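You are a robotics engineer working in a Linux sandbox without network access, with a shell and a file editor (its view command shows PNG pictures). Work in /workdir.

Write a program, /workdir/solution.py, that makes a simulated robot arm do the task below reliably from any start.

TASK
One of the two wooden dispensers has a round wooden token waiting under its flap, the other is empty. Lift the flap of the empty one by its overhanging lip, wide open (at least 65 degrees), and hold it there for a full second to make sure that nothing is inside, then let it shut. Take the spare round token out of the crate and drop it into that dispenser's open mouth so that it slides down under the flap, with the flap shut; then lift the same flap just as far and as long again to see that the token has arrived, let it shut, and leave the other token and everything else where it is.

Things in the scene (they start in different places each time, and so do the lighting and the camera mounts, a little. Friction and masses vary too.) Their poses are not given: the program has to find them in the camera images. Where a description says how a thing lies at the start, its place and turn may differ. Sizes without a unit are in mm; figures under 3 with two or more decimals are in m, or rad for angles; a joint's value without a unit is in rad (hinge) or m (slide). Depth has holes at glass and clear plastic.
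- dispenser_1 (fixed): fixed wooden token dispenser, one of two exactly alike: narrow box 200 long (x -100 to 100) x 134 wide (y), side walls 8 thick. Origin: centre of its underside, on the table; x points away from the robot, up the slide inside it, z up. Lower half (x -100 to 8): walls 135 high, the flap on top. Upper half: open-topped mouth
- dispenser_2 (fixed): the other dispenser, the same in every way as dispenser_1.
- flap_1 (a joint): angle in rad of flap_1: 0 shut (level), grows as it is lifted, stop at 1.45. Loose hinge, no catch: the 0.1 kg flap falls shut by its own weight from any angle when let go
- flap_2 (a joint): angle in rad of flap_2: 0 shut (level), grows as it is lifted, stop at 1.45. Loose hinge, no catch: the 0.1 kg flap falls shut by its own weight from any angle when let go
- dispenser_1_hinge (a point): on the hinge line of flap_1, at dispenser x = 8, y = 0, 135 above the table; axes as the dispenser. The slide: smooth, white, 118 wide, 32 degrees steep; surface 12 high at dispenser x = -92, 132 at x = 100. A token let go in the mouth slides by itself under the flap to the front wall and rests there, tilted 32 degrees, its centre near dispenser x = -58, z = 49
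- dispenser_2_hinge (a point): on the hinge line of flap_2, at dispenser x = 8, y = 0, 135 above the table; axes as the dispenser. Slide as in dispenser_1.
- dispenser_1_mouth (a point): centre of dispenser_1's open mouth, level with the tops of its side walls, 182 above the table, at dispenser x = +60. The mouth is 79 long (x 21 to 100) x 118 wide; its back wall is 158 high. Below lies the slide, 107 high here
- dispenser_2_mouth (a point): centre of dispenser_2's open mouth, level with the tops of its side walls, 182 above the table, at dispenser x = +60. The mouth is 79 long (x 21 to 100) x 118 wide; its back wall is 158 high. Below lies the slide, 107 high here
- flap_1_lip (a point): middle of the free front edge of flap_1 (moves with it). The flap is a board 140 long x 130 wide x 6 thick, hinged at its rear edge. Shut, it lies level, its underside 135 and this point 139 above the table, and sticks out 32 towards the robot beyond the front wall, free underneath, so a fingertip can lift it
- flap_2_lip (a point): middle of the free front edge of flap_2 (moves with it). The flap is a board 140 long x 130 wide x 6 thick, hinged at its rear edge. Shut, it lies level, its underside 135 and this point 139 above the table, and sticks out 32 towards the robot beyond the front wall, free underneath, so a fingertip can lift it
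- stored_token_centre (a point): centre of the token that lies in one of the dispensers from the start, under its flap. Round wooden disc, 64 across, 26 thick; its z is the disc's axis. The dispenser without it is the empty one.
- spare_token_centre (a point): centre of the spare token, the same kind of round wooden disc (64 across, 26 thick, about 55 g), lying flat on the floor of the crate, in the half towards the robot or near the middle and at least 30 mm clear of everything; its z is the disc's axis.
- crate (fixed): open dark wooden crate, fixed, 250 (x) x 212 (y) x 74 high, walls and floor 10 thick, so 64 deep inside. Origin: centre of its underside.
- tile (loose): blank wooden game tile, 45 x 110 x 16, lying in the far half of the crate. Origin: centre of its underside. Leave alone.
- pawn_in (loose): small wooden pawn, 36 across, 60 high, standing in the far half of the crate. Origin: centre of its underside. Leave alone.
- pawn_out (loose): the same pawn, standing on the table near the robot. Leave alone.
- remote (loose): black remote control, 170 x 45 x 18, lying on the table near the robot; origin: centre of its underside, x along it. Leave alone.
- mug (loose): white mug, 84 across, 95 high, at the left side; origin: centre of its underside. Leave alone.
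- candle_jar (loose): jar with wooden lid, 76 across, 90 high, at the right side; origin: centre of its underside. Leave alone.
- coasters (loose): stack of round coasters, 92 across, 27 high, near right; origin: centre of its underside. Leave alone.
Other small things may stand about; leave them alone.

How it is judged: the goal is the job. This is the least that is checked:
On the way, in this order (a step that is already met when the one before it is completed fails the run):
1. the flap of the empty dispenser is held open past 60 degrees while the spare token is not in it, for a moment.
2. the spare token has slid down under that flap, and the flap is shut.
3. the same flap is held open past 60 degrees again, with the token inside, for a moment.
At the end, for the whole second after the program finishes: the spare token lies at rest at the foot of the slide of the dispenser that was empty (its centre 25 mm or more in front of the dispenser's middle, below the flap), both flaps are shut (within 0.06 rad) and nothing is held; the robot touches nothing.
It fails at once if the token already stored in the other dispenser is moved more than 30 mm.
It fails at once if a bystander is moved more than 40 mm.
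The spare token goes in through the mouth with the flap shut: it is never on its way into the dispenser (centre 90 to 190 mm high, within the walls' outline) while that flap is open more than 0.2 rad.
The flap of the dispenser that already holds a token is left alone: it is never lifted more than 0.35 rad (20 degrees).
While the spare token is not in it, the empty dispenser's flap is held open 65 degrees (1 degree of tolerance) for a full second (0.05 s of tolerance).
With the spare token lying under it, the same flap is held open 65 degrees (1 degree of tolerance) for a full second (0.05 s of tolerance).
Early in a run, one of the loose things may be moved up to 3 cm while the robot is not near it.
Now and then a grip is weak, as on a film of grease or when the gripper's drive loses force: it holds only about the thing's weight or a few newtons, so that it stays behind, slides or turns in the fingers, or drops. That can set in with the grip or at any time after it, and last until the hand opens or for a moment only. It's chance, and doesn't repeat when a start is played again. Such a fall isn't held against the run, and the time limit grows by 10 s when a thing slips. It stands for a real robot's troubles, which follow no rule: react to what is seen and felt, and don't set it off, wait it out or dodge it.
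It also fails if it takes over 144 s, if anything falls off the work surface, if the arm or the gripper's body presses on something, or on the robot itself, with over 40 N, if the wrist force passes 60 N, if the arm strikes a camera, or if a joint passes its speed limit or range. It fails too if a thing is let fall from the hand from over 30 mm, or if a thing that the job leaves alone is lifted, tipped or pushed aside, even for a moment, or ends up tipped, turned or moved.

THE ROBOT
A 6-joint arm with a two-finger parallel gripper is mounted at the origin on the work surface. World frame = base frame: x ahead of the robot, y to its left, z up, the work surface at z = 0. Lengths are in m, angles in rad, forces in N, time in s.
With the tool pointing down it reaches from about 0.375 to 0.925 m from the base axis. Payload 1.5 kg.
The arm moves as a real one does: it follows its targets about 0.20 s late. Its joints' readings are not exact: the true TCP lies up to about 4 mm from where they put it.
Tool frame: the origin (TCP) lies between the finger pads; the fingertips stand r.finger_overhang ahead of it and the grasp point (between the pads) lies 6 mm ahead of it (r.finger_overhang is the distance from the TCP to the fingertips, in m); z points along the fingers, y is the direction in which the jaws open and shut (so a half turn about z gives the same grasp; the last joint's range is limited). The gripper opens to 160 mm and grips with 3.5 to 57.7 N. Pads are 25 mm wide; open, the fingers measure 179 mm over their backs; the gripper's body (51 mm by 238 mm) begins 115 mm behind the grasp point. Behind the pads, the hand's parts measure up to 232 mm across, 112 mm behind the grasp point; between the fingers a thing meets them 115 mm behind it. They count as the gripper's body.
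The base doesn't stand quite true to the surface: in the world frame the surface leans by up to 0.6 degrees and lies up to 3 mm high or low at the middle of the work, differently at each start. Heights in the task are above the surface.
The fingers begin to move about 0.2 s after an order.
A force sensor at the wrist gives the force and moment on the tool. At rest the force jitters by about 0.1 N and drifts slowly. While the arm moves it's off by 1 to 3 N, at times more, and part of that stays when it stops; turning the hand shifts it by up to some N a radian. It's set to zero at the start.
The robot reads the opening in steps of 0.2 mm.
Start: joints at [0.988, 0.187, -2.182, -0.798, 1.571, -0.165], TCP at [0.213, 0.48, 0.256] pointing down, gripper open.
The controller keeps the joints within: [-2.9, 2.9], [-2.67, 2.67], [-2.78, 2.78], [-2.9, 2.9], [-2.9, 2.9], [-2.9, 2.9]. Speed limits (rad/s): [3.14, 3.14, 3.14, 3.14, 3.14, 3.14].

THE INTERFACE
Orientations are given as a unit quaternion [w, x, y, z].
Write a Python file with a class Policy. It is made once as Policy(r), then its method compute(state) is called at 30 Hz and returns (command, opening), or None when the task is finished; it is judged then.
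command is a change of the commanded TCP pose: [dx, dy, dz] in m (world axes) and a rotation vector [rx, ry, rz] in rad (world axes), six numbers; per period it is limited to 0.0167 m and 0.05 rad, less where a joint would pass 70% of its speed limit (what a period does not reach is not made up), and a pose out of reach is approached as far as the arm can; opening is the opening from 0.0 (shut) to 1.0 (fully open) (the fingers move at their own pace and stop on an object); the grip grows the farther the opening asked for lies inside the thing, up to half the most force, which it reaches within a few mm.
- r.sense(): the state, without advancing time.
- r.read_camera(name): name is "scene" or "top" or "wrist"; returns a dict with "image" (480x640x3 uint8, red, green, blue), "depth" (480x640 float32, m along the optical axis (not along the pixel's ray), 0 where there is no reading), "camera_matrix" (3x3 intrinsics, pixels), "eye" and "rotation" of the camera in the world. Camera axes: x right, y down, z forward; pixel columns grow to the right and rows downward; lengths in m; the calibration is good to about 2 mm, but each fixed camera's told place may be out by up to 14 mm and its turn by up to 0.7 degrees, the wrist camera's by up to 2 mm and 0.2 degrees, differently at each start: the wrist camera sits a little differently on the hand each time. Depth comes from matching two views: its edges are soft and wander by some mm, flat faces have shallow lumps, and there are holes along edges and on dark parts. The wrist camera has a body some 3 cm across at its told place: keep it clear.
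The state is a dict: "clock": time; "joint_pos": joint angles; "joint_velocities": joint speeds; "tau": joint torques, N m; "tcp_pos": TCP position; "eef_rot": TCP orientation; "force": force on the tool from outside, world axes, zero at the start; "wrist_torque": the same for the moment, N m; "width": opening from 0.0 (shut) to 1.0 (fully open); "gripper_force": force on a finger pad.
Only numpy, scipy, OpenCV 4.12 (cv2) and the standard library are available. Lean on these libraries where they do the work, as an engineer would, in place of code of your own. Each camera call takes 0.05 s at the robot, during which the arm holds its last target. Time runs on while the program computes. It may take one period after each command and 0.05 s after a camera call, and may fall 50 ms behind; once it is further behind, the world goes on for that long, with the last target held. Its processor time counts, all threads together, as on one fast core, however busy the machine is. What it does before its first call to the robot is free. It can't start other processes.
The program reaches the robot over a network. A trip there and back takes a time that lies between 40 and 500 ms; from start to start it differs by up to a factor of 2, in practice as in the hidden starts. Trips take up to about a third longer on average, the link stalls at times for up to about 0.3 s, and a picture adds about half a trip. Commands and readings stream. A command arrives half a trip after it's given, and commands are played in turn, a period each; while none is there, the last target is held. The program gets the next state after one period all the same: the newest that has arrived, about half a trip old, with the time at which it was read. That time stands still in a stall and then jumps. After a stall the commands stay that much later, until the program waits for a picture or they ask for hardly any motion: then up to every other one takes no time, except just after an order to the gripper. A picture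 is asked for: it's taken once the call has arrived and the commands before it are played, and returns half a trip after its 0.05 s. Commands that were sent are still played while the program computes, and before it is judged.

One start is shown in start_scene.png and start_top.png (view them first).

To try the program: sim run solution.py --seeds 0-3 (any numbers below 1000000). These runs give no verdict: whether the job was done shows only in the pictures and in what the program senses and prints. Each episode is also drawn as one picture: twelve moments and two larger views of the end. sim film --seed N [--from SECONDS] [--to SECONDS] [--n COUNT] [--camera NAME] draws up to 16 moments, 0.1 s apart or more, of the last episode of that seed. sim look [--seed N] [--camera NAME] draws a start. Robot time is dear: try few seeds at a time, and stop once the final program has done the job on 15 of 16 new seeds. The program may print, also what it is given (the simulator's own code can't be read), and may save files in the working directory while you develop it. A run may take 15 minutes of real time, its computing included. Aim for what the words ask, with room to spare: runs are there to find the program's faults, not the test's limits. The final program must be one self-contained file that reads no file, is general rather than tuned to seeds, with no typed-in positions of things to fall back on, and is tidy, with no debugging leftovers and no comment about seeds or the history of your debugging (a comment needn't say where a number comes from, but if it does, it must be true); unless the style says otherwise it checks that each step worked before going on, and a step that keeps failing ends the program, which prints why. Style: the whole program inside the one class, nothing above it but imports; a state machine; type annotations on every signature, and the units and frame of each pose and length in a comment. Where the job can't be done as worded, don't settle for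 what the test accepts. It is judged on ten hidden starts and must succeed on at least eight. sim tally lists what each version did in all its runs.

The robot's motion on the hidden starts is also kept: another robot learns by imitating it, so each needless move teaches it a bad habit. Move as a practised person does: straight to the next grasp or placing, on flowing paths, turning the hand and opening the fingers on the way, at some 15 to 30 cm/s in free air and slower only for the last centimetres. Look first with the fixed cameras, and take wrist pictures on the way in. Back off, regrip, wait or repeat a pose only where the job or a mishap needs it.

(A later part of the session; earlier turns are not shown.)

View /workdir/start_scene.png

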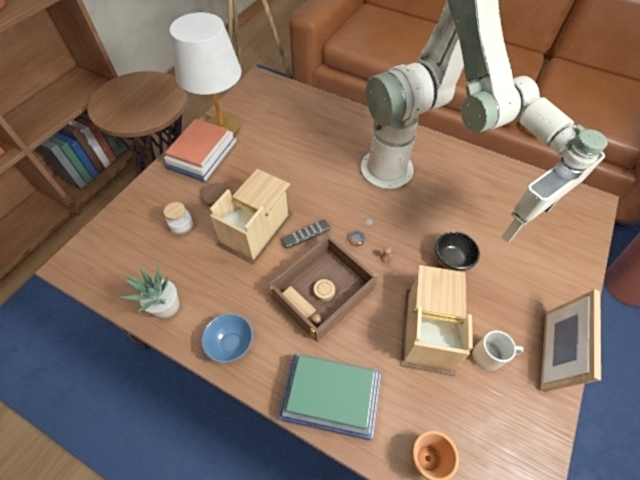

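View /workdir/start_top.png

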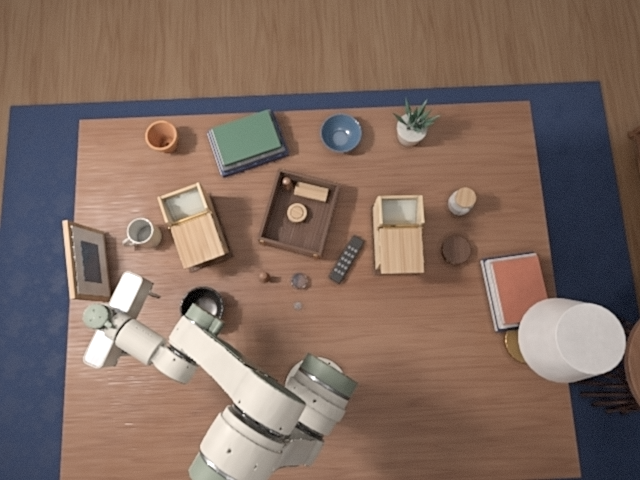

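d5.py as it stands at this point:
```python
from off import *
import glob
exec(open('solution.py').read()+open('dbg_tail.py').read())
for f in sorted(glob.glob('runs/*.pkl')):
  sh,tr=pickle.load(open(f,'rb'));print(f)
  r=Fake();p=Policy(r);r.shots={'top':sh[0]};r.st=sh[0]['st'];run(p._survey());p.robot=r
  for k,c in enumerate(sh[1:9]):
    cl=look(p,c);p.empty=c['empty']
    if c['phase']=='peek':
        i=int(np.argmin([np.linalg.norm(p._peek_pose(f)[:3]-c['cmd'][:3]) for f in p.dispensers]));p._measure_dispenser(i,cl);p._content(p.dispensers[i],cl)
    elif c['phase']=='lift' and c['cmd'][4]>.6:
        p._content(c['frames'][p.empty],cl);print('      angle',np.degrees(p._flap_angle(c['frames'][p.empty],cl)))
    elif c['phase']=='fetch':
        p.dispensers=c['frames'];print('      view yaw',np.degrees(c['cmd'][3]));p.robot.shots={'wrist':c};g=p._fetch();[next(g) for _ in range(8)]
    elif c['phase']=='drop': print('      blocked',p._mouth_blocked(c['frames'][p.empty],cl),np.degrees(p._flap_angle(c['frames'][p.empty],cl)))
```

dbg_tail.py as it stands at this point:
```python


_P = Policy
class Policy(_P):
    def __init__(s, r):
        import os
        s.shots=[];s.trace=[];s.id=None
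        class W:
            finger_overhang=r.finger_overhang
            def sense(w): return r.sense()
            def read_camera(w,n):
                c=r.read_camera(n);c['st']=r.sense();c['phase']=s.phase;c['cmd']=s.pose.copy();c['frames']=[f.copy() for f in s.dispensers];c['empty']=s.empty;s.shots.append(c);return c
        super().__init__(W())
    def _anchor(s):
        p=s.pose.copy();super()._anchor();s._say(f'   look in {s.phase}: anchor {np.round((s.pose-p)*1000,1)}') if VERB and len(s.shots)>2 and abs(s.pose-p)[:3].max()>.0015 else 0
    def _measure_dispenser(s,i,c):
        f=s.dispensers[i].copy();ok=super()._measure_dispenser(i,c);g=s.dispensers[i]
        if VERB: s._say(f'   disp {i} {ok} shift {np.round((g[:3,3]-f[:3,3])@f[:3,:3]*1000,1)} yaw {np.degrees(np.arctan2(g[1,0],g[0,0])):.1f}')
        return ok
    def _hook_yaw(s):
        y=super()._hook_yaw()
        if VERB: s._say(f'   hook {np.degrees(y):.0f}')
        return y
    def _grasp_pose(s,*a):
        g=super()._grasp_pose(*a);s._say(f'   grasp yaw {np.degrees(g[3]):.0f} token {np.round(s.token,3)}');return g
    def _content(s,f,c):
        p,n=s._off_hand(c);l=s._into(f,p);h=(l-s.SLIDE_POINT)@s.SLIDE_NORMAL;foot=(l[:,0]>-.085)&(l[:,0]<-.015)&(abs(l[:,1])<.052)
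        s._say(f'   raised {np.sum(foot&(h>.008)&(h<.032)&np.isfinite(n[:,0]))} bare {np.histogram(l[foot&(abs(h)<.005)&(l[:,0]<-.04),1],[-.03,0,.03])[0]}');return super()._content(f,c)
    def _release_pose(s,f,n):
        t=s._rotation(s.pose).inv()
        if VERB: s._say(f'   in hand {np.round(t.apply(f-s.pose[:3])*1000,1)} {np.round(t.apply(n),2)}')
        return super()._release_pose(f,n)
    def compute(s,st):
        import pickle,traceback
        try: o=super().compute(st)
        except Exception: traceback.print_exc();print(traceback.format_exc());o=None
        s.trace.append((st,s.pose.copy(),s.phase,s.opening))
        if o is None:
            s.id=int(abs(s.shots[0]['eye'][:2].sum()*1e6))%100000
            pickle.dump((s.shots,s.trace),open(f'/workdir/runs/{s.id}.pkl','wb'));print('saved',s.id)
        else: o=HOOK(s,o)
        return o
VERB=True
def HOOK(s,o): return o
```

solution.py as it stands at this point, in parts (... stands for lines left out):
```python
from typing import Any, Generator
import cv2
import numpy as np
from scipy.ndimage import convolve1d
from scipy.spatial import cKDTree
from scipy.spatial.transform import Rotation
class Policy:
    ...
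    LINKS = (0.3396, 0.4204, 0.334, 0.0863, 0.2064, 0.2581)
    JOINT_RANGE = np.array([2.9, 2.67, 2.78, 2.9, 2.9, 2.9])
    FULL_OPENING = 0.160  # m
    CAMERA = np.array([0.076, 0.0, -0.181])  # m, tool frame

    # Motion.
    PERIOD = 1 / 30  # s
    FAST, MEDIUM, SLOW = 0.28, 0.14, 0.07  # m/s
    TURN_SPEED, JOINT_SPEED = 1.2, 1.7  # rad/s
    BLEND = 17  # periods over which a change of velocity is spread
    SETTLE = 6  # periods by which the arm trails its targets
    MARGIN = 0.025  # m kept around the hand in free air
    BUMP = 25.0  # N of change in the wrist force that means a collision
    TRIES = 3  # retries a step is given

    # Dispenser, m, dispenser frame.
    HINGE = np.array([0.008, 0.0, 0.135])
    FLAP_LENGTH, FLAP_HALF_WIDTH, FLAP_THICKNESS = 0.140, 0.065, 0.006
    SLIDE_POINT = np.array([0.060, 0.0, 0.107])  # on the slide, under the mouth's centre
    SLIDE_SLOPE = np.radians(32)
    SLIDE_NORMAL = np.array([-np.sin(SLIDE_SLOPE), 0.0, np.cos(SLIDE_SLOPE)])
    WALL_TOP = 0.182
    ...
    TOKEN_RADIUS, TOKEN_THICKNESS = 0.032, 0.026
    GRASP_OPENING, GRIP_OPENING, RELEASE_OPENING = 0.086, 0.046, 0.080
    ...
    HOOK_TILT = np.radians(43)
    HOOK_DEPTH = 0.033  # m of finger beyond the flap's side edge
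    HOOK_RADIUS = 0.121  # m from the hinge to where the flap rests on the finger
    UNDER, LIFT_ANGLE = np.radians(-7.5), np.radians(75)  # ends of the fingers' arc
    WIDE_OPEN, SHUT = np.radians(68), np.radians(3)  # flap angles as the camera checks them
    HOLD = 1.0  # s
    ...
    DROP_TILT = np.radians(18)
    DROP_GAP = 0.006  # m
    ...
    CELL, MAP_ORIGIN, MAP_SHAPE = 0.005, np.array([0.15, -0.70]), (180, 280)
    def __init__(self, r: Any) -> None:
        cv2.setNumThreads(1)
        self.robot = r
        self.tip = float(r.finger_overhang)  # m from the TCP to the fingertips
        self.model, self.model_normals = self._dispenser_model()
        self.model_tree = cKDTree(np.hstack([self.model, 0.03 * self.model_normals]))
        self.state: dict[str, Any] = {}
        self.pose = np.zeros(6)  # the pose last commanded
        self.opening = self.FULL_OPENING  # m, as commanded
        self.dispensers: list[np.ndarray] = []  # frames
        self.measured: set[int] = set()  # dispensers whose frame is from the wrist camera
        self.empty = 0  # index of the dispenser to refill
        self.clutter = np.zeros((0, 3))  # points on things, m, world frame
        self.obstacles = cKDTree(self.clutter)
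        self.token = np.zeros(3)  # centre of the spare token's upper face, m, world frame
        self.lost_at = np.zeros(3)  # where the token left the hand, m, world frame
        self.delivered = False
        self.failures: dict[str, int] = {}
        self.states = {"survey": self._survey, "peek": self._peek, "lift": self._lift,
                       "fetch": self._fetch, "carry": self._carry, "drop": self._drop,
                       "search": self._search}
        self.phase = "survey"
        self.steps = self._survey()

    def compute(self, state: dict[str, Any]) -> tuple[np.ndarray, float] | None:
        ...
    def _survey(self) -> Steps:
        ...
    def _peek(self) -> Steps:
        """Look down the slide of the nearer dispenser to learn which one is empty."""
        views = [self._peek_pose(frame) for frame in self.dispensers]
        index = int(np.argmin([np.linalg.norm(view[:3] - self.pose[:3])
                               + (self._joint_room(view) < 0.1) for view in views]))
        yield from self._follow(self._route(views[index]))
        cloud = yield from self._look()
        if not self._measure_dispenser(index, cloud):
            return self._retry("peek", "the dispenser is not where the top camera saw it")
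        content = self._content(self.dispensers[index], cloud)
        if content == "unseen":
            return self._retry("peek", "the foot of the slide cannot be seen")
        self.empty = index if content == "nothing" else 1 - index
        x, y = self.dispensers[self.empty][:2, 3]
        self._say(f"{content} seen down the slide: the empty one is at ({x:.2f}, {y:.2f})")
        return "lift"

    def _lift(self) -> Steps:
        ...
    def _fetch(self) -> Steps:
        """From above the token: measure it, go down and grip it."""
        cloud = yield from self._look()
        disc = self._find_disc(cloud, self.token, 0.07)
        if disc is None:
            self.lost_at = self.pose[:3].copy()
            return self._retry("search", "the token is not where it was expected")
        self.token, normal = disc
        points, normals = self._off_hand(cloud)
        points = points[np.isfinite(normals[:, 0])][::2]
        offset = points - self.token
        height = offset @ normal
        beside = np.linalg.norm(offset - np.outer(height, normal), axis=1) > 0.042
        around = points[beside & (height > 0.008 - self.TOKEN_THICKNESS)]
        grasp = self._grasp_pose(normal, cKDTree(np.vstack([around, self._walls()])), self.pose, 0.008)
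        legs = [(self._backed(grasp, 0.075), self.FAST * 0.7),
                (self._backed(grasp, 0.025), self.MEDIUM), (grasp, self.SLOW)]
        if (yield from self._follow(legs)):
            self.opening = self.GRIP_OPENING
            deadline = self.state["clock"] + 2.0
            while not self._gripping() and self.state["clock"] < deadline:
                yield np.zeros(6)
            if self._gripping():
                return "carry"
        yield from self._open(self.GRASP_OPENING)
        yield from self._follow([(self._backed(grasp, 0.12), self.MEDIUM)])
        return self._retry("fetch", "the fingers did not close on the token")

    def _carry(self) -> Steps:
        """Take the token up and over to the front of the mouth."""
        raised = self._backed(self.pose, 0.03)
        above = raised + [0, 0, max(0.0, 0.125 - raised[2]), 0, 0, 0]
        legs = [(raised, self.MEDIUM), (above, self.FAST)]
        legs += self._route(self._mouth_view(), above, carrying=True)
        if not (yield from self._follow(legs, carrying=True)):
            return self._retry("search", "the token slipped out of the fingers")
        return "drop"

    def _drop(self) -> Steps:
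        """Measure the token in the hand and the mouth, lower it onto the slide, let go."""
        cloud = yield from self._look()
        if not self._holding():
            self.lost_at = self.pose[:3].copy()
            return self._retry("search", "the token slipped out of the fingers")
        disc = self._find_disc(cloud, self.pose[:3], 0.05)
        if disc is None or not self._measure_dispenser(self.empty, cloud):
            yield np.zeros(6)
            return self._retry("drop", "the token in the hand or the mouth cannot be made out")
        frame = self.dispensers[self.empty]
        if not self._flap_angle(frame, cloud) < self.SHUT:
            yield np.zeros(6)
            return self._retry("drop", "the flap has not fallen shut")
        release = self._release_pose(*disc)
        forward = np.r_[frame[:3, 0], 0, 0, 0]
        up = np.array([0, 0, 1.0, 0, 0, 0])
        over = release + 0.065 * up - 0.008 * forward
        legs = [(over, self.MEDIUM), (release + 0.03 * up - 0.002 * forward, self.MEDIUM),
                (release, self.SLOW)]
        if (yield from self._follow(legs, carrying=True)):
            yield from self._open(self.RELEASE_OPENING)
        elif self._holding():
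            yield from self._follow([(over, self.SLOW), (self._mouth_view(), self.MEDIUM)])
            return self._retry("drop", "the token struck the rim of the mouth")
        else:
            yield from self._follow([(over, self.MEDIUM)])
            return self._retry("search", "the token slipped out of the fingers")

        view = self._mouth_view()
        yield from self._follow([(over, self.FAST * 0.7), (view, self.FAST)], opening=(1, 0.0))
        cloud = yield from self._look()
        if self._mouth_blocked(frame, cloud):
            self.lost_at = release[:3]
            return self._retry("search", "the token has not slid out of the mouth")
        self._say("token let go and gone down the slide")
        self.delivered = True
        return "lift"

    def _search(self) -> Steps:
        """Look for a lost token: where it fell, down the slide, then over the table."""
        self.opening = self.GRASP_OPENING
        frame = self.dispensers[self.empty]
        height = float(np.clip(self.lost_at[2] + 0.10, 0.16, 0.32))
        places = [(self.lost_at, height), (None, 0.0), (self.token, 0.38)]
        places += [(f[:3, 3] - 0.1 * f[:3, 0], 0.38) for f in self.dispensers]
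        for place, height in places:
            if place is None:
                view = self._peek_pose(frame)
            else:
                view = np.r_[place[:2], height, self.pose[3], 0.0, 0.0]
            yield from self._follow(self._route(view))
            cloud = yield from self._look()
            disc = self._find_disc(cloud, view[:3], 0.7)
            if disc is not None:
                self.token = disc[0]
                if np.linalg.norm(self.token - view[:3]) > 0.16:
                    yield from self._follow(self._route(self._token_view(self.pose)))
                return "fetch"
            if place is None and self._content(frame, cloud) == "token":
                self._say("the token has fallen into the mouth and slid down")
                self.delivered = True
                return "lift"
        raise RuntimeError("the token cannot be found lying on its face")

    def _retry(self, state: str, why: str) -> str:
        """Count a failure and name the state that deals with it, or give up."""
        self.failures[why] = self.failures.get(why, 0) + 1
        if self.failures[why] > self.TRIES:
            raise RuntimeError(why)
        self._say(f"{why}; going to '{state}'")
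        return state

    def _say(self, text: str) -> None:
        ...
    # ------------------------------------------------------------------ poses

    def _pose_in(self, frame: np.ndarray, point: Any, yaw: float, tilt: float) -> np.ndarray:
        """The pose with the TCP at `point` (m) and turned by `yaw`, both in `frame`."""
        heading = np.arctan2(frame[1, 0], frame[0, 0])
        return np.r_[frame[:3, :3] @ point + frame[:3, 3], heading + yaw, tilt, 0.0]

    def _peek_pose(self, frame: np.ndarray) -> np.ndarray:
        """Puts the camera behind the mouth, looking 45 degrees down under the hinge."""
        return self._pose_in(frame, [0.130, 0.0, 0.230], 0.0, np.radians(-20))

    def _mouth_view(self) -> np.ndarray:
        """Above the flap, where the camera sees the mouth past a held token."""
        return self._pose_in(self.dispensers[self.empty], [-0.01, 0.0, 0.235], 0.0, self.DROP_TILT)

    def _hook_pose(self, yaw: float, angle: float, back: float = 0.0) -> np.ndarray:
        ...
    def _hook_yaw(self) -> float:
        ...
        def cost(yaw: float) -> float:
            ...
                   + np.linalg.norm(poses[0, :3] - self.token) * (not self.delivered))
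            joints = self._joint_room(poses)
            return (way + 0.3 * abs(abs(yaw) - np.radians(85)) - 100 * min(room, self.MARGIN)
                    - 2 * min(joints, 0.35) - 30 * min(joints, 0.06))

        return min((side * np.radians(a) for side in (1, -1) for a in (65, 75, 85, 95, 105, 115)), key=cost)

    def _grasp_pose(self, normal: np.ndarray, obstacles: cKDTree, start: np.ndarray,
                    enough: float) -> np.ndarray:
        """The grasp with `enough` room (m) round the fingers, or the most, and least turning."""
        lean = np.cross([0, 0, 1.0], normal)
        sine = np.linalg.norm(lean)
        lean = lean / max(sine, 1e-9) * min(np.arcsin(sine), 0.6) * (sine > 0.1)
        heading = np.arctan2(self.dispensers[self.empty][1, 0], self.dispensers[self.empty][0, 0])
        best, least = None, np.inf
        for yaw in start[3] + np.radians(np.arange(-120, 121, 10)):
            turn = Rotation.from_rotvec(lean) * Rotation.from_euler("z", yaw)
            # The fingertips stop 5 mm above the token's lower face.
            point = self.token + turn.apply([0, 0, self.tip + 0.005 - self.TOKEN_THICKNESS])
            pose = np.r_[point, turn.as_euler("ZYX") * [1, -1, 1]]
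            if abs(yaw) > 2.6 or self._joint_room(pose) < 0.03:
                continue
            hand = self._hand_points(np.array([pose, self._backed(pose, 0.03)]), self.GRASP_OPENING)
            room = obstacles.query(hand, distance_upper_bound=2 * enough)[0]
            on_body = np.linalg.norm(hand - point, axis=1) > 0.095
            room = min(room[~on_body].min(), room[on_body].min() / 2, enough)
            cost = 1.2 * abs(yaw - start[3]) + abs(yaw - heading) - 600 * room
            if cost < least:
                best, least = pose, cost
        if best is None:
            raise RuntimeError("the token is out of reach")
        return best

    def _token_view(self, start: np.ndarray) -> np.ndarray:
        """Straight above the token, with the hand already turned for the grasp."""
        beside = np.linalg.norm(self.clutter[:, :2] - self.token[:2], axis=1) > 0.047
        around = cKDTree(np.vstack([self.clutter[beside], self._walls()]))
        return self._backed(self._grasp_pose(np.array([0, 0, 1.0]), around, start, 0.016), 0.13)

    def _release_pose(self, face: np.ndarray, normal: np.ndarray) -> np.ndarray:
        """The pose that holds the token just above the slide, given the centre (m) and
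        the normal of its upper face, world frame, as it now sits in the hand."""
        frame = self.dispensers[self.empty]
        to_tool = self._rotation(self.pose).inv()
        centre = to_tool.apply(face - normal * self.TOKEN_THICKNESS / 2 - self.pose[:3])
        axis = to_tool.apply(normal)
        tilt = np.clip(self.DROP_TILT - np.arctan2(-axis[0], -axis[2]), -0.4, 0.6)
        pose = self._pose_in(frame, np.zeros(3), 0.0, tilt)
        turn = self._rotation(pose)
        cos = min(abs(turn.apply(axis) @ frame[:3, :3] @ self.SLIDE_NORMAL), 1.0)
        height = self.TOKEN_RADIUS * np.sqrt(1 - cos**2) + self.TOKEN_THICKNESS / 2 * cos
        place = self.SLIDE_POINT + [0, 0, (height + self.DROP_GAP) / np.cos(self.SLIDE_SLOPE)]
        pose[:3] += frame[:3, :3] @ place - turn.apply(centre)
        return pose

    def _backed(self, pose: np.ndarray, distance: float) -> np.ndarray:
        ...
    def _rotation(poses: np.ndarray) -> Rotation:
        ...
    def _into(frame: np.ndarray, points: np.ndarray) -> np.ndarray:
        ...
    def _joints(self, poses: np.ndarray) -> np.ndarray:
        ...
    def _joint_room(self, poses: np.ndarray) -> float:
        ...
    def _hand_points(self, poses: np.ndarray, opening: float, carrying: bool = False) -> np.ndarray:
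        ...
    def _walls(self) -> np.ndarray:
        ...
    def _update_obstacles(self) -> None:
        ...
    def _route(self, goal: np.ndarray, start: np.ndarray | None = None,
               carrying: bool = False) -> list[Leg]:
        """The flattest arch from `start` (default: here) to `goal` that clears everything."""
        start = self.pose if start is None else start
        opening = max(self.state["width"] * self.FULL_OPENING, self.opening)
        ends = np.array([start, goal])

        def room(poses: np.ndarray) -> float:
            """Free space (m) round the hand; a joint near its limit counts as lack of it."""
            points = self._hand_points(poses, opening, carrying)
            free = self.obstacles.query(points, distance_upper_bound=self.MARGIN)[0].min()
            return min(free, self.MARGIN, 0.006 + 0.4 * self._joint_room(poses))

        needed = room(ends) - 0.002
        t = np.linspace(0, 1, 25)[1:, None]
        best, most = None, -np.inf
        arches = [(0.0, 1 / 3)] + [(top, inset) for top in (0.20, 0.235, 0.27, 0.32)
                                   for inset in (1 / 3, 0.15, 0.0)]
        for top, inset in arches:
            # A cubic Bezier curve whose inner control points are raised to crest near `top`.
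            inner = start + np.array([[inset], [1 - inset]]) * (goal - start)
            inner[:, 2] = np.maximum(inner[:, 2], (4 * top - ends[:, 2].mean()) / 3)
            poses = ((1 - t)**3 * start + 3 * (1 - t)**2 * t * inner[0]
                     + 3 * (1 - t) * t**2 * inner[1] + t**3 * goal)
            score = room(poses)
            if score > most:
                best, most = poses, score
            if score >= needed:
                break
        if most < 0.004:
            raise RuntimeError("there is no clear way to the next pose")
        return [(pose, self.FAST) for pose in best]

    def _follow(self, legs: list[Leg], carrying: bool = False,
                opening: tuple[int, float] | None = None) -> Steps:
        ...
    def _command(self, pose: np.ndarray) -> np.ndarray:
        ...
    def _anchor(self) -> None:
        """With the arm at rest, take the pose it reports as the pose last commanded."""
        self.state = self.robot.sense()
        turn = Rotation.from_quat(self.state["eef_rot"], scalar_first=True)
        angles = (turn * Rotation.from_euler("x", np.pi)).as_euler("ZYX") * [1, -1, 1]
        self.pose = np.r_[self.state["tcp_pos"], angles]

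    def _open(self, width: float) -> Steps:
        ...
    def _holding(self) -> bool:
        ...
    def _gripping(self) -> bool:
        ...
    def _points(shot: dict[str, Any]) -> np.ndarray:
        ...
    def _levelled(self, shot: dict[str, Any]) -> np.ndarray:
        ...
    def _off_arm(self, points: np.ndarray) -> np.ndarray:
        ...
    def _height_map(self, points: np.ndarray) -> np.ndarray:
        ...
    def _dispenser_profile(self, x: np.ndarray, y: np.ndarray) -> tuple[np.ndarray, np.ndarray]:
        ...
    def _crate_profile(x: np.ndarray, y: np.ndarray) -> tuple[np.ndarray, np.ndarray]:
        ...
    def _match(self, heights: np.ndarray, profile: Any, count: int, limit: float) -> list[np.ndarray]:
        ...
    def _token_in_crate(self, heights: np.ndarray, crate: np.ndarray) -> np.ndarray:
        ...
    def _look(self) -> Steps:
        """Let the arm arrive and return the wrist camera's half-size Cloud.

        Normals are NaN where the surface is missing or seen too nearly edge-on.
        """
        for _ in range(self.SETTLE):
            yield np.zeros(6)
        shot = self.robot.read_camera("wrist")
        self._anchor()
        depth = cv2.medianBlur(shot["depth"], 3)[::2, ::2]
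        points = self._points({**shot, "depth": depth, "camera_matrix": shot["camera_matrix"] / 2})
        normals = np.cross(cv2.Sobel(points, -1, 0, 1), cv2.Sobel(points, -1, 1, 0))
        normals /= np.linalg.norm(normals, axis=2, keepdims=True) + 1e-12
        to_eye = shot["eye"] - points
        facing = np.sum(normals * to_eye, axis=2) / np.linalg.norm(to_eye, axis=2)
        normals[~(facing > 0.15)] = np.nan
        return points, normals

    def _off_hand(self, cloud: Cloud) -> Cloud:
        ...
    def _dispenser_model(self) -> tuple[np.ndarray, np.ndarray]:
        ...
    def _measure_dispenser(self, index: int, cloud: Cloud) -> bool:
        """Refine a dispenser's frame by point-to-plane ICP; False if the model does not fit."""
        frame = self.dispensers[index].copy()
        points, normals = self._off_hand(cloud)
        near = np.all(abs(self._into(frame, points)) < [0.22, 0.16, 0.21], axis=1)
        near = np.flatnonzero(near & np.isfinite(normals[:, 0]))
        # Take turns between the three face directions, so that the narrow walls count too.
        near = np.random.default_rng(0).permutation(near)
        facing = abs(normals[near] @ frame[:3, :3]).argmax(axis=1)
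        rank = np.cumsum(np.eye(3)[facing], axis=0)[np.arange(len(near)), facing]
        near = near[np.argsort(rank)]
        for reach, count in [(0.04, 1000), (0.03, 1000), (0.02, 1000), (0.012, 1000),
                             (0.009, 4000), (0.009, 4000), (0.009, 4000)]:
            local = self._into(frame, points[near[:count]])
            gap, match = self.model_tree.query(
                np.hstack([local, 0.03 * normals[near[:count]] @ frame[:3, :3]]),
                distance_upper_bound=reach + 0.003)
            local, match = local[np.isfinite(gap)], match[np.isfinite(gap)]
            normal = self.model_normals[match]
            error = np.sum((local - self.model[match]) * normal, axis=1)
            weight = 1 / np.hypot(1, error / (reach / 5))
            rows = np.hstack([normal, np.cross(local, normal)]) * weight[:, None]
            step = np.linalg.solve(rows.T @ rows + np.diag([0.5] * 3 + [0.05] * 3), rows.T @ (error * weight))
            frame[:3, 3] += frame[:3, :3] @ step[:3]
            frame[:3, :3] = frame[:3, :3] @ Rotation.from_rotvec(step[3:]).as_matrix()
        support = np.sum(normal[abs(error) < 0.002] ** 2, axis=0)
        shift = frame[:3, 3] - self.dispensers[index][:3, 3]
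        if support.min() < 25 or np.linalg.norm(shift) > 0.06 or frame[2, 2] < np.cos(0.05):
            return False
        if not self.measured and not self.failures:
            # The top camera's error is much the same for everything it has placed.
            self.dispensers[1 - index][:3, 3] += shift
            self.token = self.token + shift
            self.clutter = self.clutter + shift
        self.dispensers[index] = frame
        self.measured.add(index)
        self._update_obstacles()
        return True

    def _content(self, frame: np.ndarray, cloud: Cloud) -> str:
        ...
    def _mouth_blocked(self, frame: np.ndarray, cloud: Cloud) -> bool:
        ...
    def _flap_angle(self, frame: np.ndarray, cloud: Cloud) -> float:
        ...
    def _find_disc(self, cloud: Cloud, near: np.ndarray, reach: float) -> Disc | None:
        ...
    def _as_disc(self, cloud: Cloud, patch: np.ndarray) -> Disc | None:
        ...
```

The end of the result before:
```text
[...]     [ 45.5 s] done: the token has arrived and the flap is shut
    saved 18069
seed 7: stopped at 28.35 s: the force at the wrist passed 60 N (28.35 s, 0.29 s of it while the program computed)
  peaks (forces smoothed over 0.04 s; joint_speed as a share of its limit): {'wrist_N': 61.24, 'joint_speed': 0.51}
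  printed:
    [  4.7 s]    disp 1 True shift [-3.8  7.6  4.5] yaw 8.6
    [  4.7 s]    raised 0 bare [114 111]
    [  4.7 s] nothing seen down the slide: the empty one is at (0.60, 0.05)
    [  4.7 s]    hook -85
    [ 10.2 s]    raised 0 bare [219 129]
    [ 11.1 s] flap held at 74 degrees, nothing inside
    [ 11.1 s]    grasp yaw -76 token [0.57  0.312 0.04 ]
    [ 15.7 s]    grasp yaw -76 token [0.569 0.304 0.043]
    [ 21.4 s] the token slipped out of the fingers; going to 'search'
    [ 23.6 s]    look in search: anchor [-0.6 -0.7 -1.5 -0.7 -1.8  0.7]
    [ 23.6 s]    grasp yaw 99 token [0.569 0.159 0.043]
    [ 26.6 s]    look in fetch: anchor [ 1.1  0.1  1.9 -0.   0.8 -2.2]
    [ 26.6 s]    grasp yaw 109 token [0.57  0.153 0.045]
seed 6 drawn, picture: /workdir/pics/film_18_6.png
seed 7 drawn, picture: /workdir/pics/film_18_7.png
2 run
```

```bash
cd /workdir; sim film --seed 7 --from 20 --to 28.3 --n 12 --camera wrist; ls runs
```

View /workdir/pics/film_18_7.png

```text
picture: /workdir/pics/part_0_7.png
0.pkl
1.pkl
1590.pkl
18069.pkl
87541.pkl
90090.pkl
94075.pkl
```

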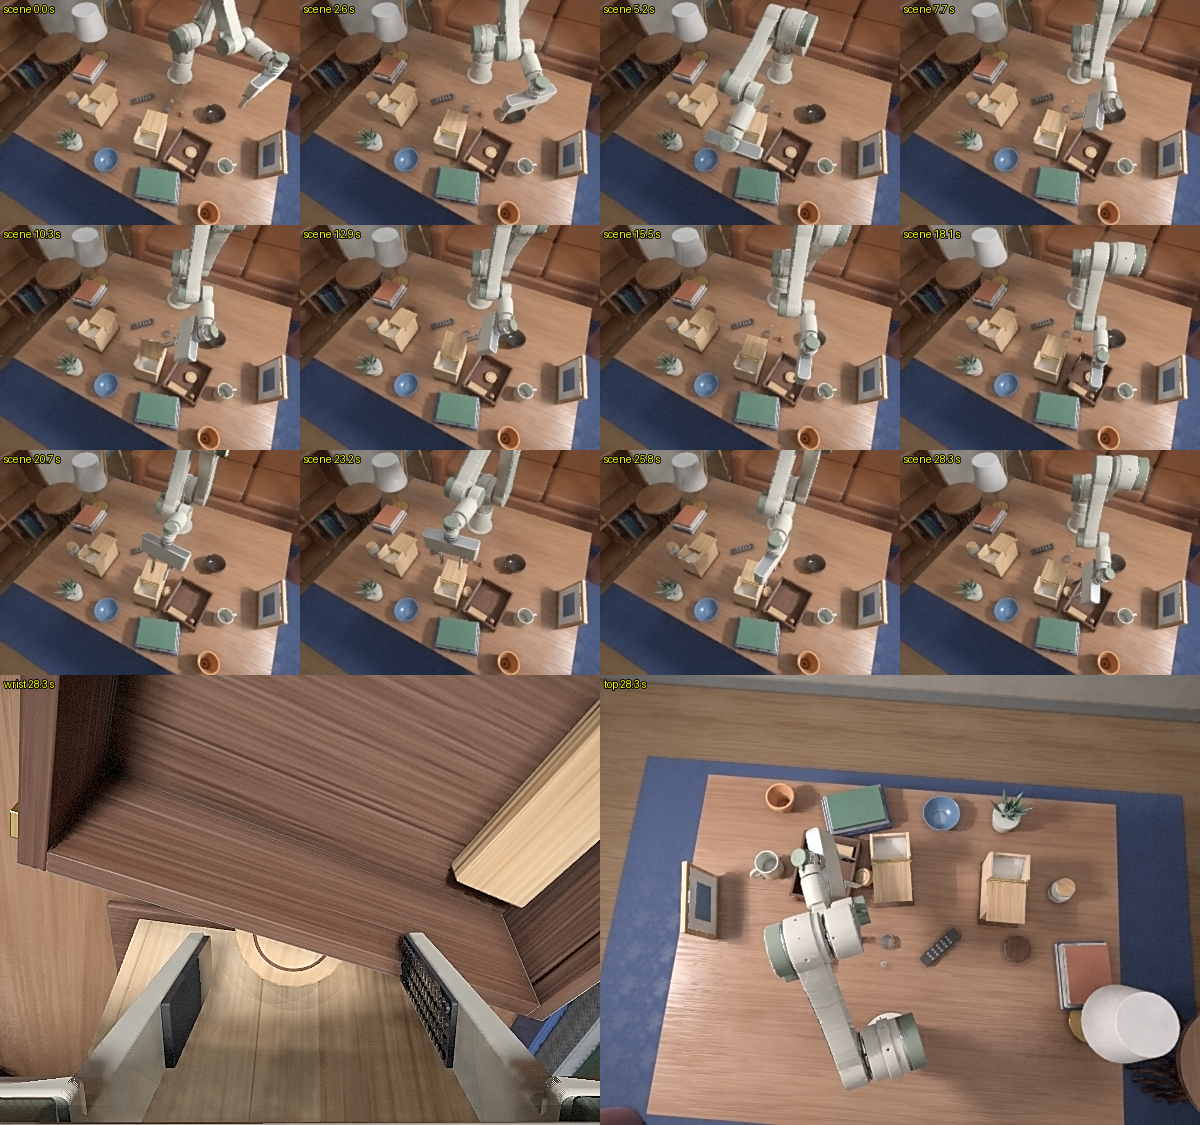

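```bash
cd /workdir; cat > d6.py <<'E'
import pickle,glob,numpy as np
np.set_printoptions(precision=1,suppress=True,linewidth=200)
for f in ['runs/87541.pkl','runs/18069.pkl','runs/94075.pkl']:
  sh,tr=pickle.load(open(f,'rb'))
  for c in sh[1:-1]:
    s=c['st'];L=[t[0] for t in tr if s['clock']<=t[0]['clock']<s['clock']+.35]
    print(c['phase'],round(abs(s['joint_velocities']).max(),3),[(round(x['clock']-s['clock'],2),round(float(np.linalg.norm(x['tcp_pos']-s['tcp_pos'])*1000),1),round(float(abs(x['joint_velocities']).max()),3)) for x in L[0:8:2]], (c['eye']-s['tcp_pos']).round(4)@__import__('scipy.spatial.transform').spatial.transform.Rotation.from_quat(s['eef_rot'],scalar_first=True).as_matrix()*1000)
E
python3 d6.py
```

```text
peek 0.026 [(0.23, 1.1, 0.008), (0.3, 1.6, 0.004), (0.32, 1.7, 0.003)] [  75.9   -3.1 -178.9]
lift 0.015 [(0.02, 0.2, 0.014), (0.09, 0.7, 0.008), (0.15, 1.0, 0.005), (0.23, 1.3, 0.004)] [  78.6   -2.9 -183.1]
lift 0.006 [(0.03, 0.1, 0.005), (0.11, 0.2, 0.004), (0.18, 0.3, 0.001), (0.23, 0.4, 0.002)] [  75.5   -4.5 -180.8]
fetch 0.006 [(0.03, 0.1, 0.005), (0.09, 0.1, 0.004), (0.18, 0.2, 0.003), (0.25, 0.2, 0.001)] [  75.7   -4.2 -181.4]
drop 0.005 [(0.03, 0.1, 0.005), (0.1, 0.3, 0.005), (0.17, 0.4, 0.004), (0.23, 0.6, 0.003)] [  76.    -2.6 -181.7]
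drop 0.007 [(0.03, 0.1, 0.006), (0.09, 0.2, 0.006), (0.18, 0.4, 0.003), (0.24, 0.4, 0.002)] [  76.6   -3.4 -181.4]
lift 0.005 [(0.04, 0.1, 0.004), (0.1, 0.2, 0.002), (0.17, 0.2, 0.003), (0.23, 0.3, 0.002)] [  75.6   -4.4 -180.8]
peek 0.015 [(0.1, 0.6, 0.011), (0.17, 0.8, 0.006), (0.24, 1.0, 0.006), (0.31, 1.1, 0.002)] [  75.1   -3.5 -176.7]
lift 0.004 [(0.03, 0.0, 0.003), (0.09, 0.1, 0.003), (0.16, 0.1, 0.003), (0.23, 0.2, 0.001)] [  75.4   -4.5 -181.5]
fetch 0.012 [(0.03, 0.1, 0.009), (0.09, 0.3, 0.006), (0.16, 0.3, 0.003), (0.22, 0.4, 0.003)] [  76.5   -3.7 -181.9]
search 0.006 [(0.04, 0.1, 0.005), (0.12, 0.3, 0.003), (0.18, 0.4, 0.003), (0.24, 0.6, 0.003)] [  74.8   -4.1 -180.9]
fetch 0.007 [(0.03, 0.1, 0.005), (0.09, 0.4, 0.005), (0.16, 0.6, 0.003), (0.24, 0.8, 0.002)] [  75.6   -4.5 -182.4]
drop 0.007 [(0.03, 0.1, 0.006), (0.1, 0.3, 0.003), (0.14, 0.4, 0.003), (0.21, 0.5, 0.002)] [  76.1   -3.1 -182.6]
drop 0.004 [(0.04, 0.1, 0.007), (0.11, 0.3, 0.006), (0.18, 0.4, 0.004), (0.25, 0.5, 0.003)] [  76.8   -3.4 -181.4]
lift 0.004 [(0.03, 0.0, 0.004), (0.1, 0.1, 0.003), (0.17, 0.2, 0.001), (0.24, 0.2, 0.001)] [  75.2   -2.8 -180.7]
peek 0.009 [(0.11, 0.7, 0.008), (0.16, 1.0, 0.006), (0.21, 1.2, 0.004), (0.32, 1.3, 0.004)] [  75.6   -3.4 -178.6]
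lift 0.002 [(0.03, 0.1, 0.002), (0.11, 0.1, 0.002), (0.18, 0.2, 0.002), (0.25, 0.2, 0.002)] [  75.3   -3.1 -180.9]
fetch 0.007 [(0.03, 0.1, 0.006), (0.08, 0.3, 0.004), (0.17, 0.5, 0.003), (0.23, 0.6, 0.003)] [  74.4   -3.6 -181.9]
drop 0.008 [(0.05, 0.2, 0.006), (0.12, 0.4, 0.005), (0.18, 0.5, 0.003), (0.23, 0.6, 0.003)] [  75.5   -2.7 -181.9]
drop 0.006 [(0.06, 0.2, 0.005), (0.12, 0.3, 0.004), (0.19, 0.4, 0.005), (0.26, 0.5, 0.002)] [  76.8   -3.5 -181.4]
lift 0.004 [(0.03, 0.1, 0.004), (0.11, 0.2, 0.002), (0.17, 0.2, 0.001), (0.23, 0.3, 0.001)] [  75.4   -3.  -180.8]
```

```bash
cd /workdir; python3 - <<'E'
s=open('solution.py').read()
def rep(a,b,n=1):
    global s
    assert s.count(a)==n,(a,s.count(a));s=s.replace(a,b)
def between(a,b,new):
    global s
    i=s.index(a);j=s.index(b);s=s[:i]+new+s[j:]
between("    def _grasp_pose(","    def _release_pose(",'''    def _grasp_pose(self, normal: np.ndarray, points: np.ndarray, start: np.ndarray,
                    tilts: tuple[float, ...], enough: float) -> tuple[np.ndarray, float]:
        """A grasp across the token's rim and the room (m) it leaves round the fingers.

        `normal` is the token's axis and `points` (m) are the things about, world frame.
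        Room up to `enough` (m) is traded against turning from `start` and against tilt.
        """
        centre = self.token - normal * self.TOKEN_THICKNESS / 2
        obstacles = cKDTree(np.vstack([points[points[:, 2] > centre[2] - 0.005], self._walls()]))
        next_yaw = self._mouth_view()[3]
        yaws = [yaw for yaw in start[3] + np.radians(np.arange(-180, 181, 10)) if abs(yaw) < 2.6]
        options = sorted((1.2 * abs(yaw - start[3]) + abs(yaw - next_yaw) + 10 * abs(tilt), yaw, tilt)
                         for yaw in yaws for tilt in tilts)
        best, least = None, np.inf
        for effort, yaw, tilt in options:
            if effort >= least:
                break
            # Roll the hand until the jaws close in the plane of the disc.
            pose = np.array([0, 0, 0, yaw, tilt, 0])
            _, across, along = normal @ self._rotation(pose).as_matrix()
            pose[5] = np.arctan2(across, -along) * (abs(across) > 0.08)
            pose[:3] = centre + self._rotation(pose).apply([0, 0, 0.008 - 0.01 * abs(tilt) - self.tip])
            if abs(pose[5]) > 0.45 or self._joint_room(pose) < 0.03:
                continue
            way_in = np.array([self._backed(pose, back) for back in (0.0, 0.01, 0.05, 0.095)])
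            hand = self._hand_points(way_in, self.GRASP_OPENING)
            free = obstacles.query(hand, distance_upper_bound=2 * enough)[0]
            on_body = (hand - pose[:3]) @ self._rotation(pose).apply([0, 0, 1.0]) < -0.1
            room = min(free[~on_body].min(), free[on_body].min() / 2, enough)
            cost = effort + 800 * (enough - room) + 20 * (room < self.LEAST_ROOM)
            if cost < least:
                best, least = (pose, room), cost
        if best is None:
            raise RuntimeError("the token is out of reach")
        return best

    def _token_view(self, start: np.ndarray) -> np.ndarray:
        """Straight above the token, with the hand already turned for the grasp."""
        beside = np.linalg.norm(self.clutter[:, :2] - self.token[:2], axis=1) > 0.047
        grasp, _ = self._grasp_pose(np.array([0, 0, 1.0]), self.clutter[beside], start, (0.0,), 0.016)
        return self._backed(grasp, 0.13)

''')
between("        points = points[np.isfinite(normals[:, 0])][::2]\n","        legs = [(self._backed(grasp, 0.075)",'''        points = points[np.isfinite(normals[:, 0])][::2]
        height = (points - self.token) @ normal
        radius = np.linalg.norm(points - self.token - np.outer(height, normal), axis=1)
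        others = (radius > self.TOKEN_RADIUS + 0.007) | (height > 0.008)
        grasp, room = self._grasp_pose(normal, points[others], self.pose, (0.0, 0.3, -0.3), 0.008)
        if room < self.LEAST_ROOM:
            raise RuntimeError("there is no room for the fingers round the token")
''')
rep("        legs = [(self._backed(grasp, 0.075), self.FAST * 0.7),","        legs = [(self._backed(grasp, 0.095), self.FAST * 0.7),")
rep("(self._backed(grasp, 0.025), self.MEDIUM), (grasp","(self._backed(grasp, 0.025), self.FAST * 0.7), (grasp")
rep("self.FAST * 0.7","self.BRISK",3)
rep("    FAST, MEDIUM, SLOW = 0.28, 0.14, 0.07  # m/s","    FAST, BRISK, MEDIUM, SLOW = 0.28, 0.20, 0.15, 0.07  # m/s")
rep("    BUMP = 25.0","    LEAST_ROOM = 0.003  # m round the fingers, below which no grasp is tried\n    BUMP = 20.0")
rep('''        raised = self._backed(self.pose, 0.03)
        above = raised + [0, 0, max(0.0, 0.125 - raised[2]), 0, 0, 0]
        legs = [(raised, self.MEDIUM), (above, self.FAST)]
''','''        above = self._backed(self.pose, 0.095)
        legs = [(self._backed(self.pose, 0.03), self.MEDIUM), (above, self.FAST)]
''')
rep('''            return self._retry("search", "the token slipped out of the fingers")
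        return "drop"
''','''            state = self._retry("search", "the token slipped out of the fingers")
            if np.linalg.norm(self.lost_at - self.token) > 0.09:
                return state
            # It left the hand on the way up, so it lies about where it was.
            self.opening = self.GRASP_OPENING
            yield from self._follow(self._route(self._token_view(self.pose)))
            return "fetch"
        return "drop"
''')
rep('''                if np.linalg.norm(self.token - view[:3]) > 0.16:
                    yield from self._follow(self._route(self._token_view(self.pose)))
''','''                yield from self._follow(self._route(self._token_view(self.pose)))
''')
rep('''self._say(f"{why}; going to '{state}'")''','''self._say(f"{why}; trying again")''')
rep("        if most < 0.004:","        if most < min(needed, 0.004):")
rep("        if not self.measured and not self.failures:\n","        if not self.registered:\n")
rep("            self.clutter = self.clutter + shift\n","            self.clutter = self.clutter + shift\n            self.registered = True\n")
rep("        self.empty = 0  #","        self.registered = False  # whether the top camera's error has been taken out\n        self.empty = 0  #")
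rep('''        shot = self.robot.read_camera("wrist")
        self._anchor()
''','''        shot = self.robot.read_camera("wrist")
        self.state = self.robot.sense()
        for _ in range(15):
            if abs(self.state["joint_velocities"]).max() < 0.03:
                break
            yield np.zeros(6)
        self._anchor()
''')
rep('''        self.state = self.robot.sense()
        turn = Rotation.from_quat(self.state["eef''','''        turn = Rotation.from_quat(self.state["eef''')
rep('''        views = [self._peek_pose(frame) for frame in self.dispensers]
''','''        aside = 0.012 * sum(self.failures.values())  # m; a new look is from a new place
        views = [self._peek_pose(frame, aside) for frame in self.dispensers]
''')
rep('''frame: np.ndarray) -> np.ndarray:
        """Puts the camera behind the mouth, looking 45 degrees down under the hinge."""
        return self._pose_in(frame, [0.130, 0.0, 0.230]''','''frame: np.ndarray, aside: float = 0.0) -> np.ndarray:
        """Puts the camera behind the mouth, `aside` (m) of its centre line, looking about
        45 degrees down under the hinge."""
        return self._pose_in(frame, [0.130, aside, 0.230]''')
open('solution.py','w').write(s)
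d=open('dbg_tail.py').read()
d=d.replace("grasp yaw {np.degrees(g[3]):.0f} token {np.round(s.token,3)}","grasp {np.degrees(g[0][3:]).round()} room {g[1]*1000:.1f} token {np.round(s.token,3)} n {a[0].round(2)}")
open('dbg_tail.py','w').write(d)
E
sed -i 's/run(p._survey());p.robot=r/p.state=r.st;run(p._survey());p.robot=r/' d5.py; python3 d5.py | grep -E "grasp|yaw|runs" | grep -v disp; . mk.sh;  mk inj2.py carry 45;  sim run inj2.py --seeds 7
```

```text
runs/0.pkl
      view yaw -68.63347454415387
[ 15.9 s]    grasp [-69.   0.   0.] room 8.0 token [0.528 0.246 0.041] n [-0.   -0.01  1.  ]
      view yaw 26.378888295234397
[ 23.5 s]    grasp [26.  0.  0.] room 8.0 token [0.528 0.245 0.041] n [ 0.   -0.01  1.  ]
runs/1.pkl
      view yaw 63.08095634008207
[ 18.5 s]    grasp [63.  0.  0.] room 8.0 token [0.538 0.279 0.037] n [ 0.01 -0.    1.  ]
runs/1590.pkl
      view yaw 84.28129326565582
[ 15.9 s]    grasp [84.  0. -0.] room 8.0 token [ 0.562 -0.316  0.035] n [-0.   -0.01  1.  ]
      view yaw 52.63035646162333
[ 22.3 s]    grasp [53.  0.  0.] room 8.0 token [ 0.563 -0.316  0.035] n [-0.   -0.01  1.  ]
      view yaw 27.76822624624283
[ 28.7 s]    grasp [28.  0.  0.] room 8.0 token [ 0.562 -0.316  0.035] n [-0.   -0.01  1.  ]
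runs/18069.pkl
      view yaw 111.1372193867297
[ 15.0 s]    grasp [111.   0.   0.] room 8.0 token [ 0.511 -0.033  0.041] n [ 0.01 -0.    1.  ]
      view yaw -93.85298987843032
seed 7: ran (48.31 s, 0.39 s of it while the program computed)
  peaks (forces smoothed over 0.04 s; joint_speed as a share of its limit): {'wrist_N': 15.37, 'joint_speed': 0.54}
  printed:
    [  4.7 s]    disp 1 True shift [-3.7  7.6  4.4] yaw 8.6
    [  4.7 s]    raised 0 bare [124 116]
    [  4.7 s] nothing seen down the slide: the empty one is at (0.60, 0.05)
    [  4.7 s]    hook -85
    [ 10.1 s]    raised 0 bare [214 122]
    [ 10.9 s] flap held at 74 degrees, nothing inside
    [ 10.9 s]    grasp [-76.   0.   0.] room 16.0 token [0.57  0.312 0.04 ] n [0. 0. 1.]
    [ 15.3 s]    grasp [-76.   0.   0.] room 8.0 token [0.57  0.304 0.043] n [ 0.   -0.02  1.  ]
    [ 21.1 s] the token slipped out of the fingers; trying again
    [ 23.2 s]    grasp [99.  0.  0.] room 9.1 token [0.565 0.158 0.042] n [0. 0. 1.]
    [ 26.3 s]    look in fetch: anchor [ 0.9  0.1  1.6 -0.   0.7 -1.9]
    [ 26.3 s]    grasp [ 89. -17. -13.] room 8.0 token [0.566 0.153 0.045] n [-0.21  0.42  0.88]
    [ 32.3 s]    disp 1 True shift [-1.7  0.4 -0.1] yaw 8.6
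    [ 32.3 s]    in hand [ 0.7 -1.1  1.2] [ 0.35  0.   -0.94]
    [ 37.1 s] token let go and gone down the slide
    [ 37.1 s]    hook 85
    [ 42.2 s]    raised 609 bare [6 3]
    [ 43.0 s] flap held at 73 degrees, token inside
    [ 46.7 s] done: the token has arrived and the flap is shut
    saved 44172
seed 7 drawn, picture: /workdir/pics/film_19_7.png
1 run
Traceback (most recent call last):
  File "/workdir/d5.py", line 14, in <module>
    p.dispensers=c['frames'];print('      view yaw',np.degrees(c['cmd'][3]));p.robot.shots={'wrist':c};g=p._fetch();[next(g) for _ in range(8)]
                                                                                                                     ~~~~^^^
StopIteration: search
```

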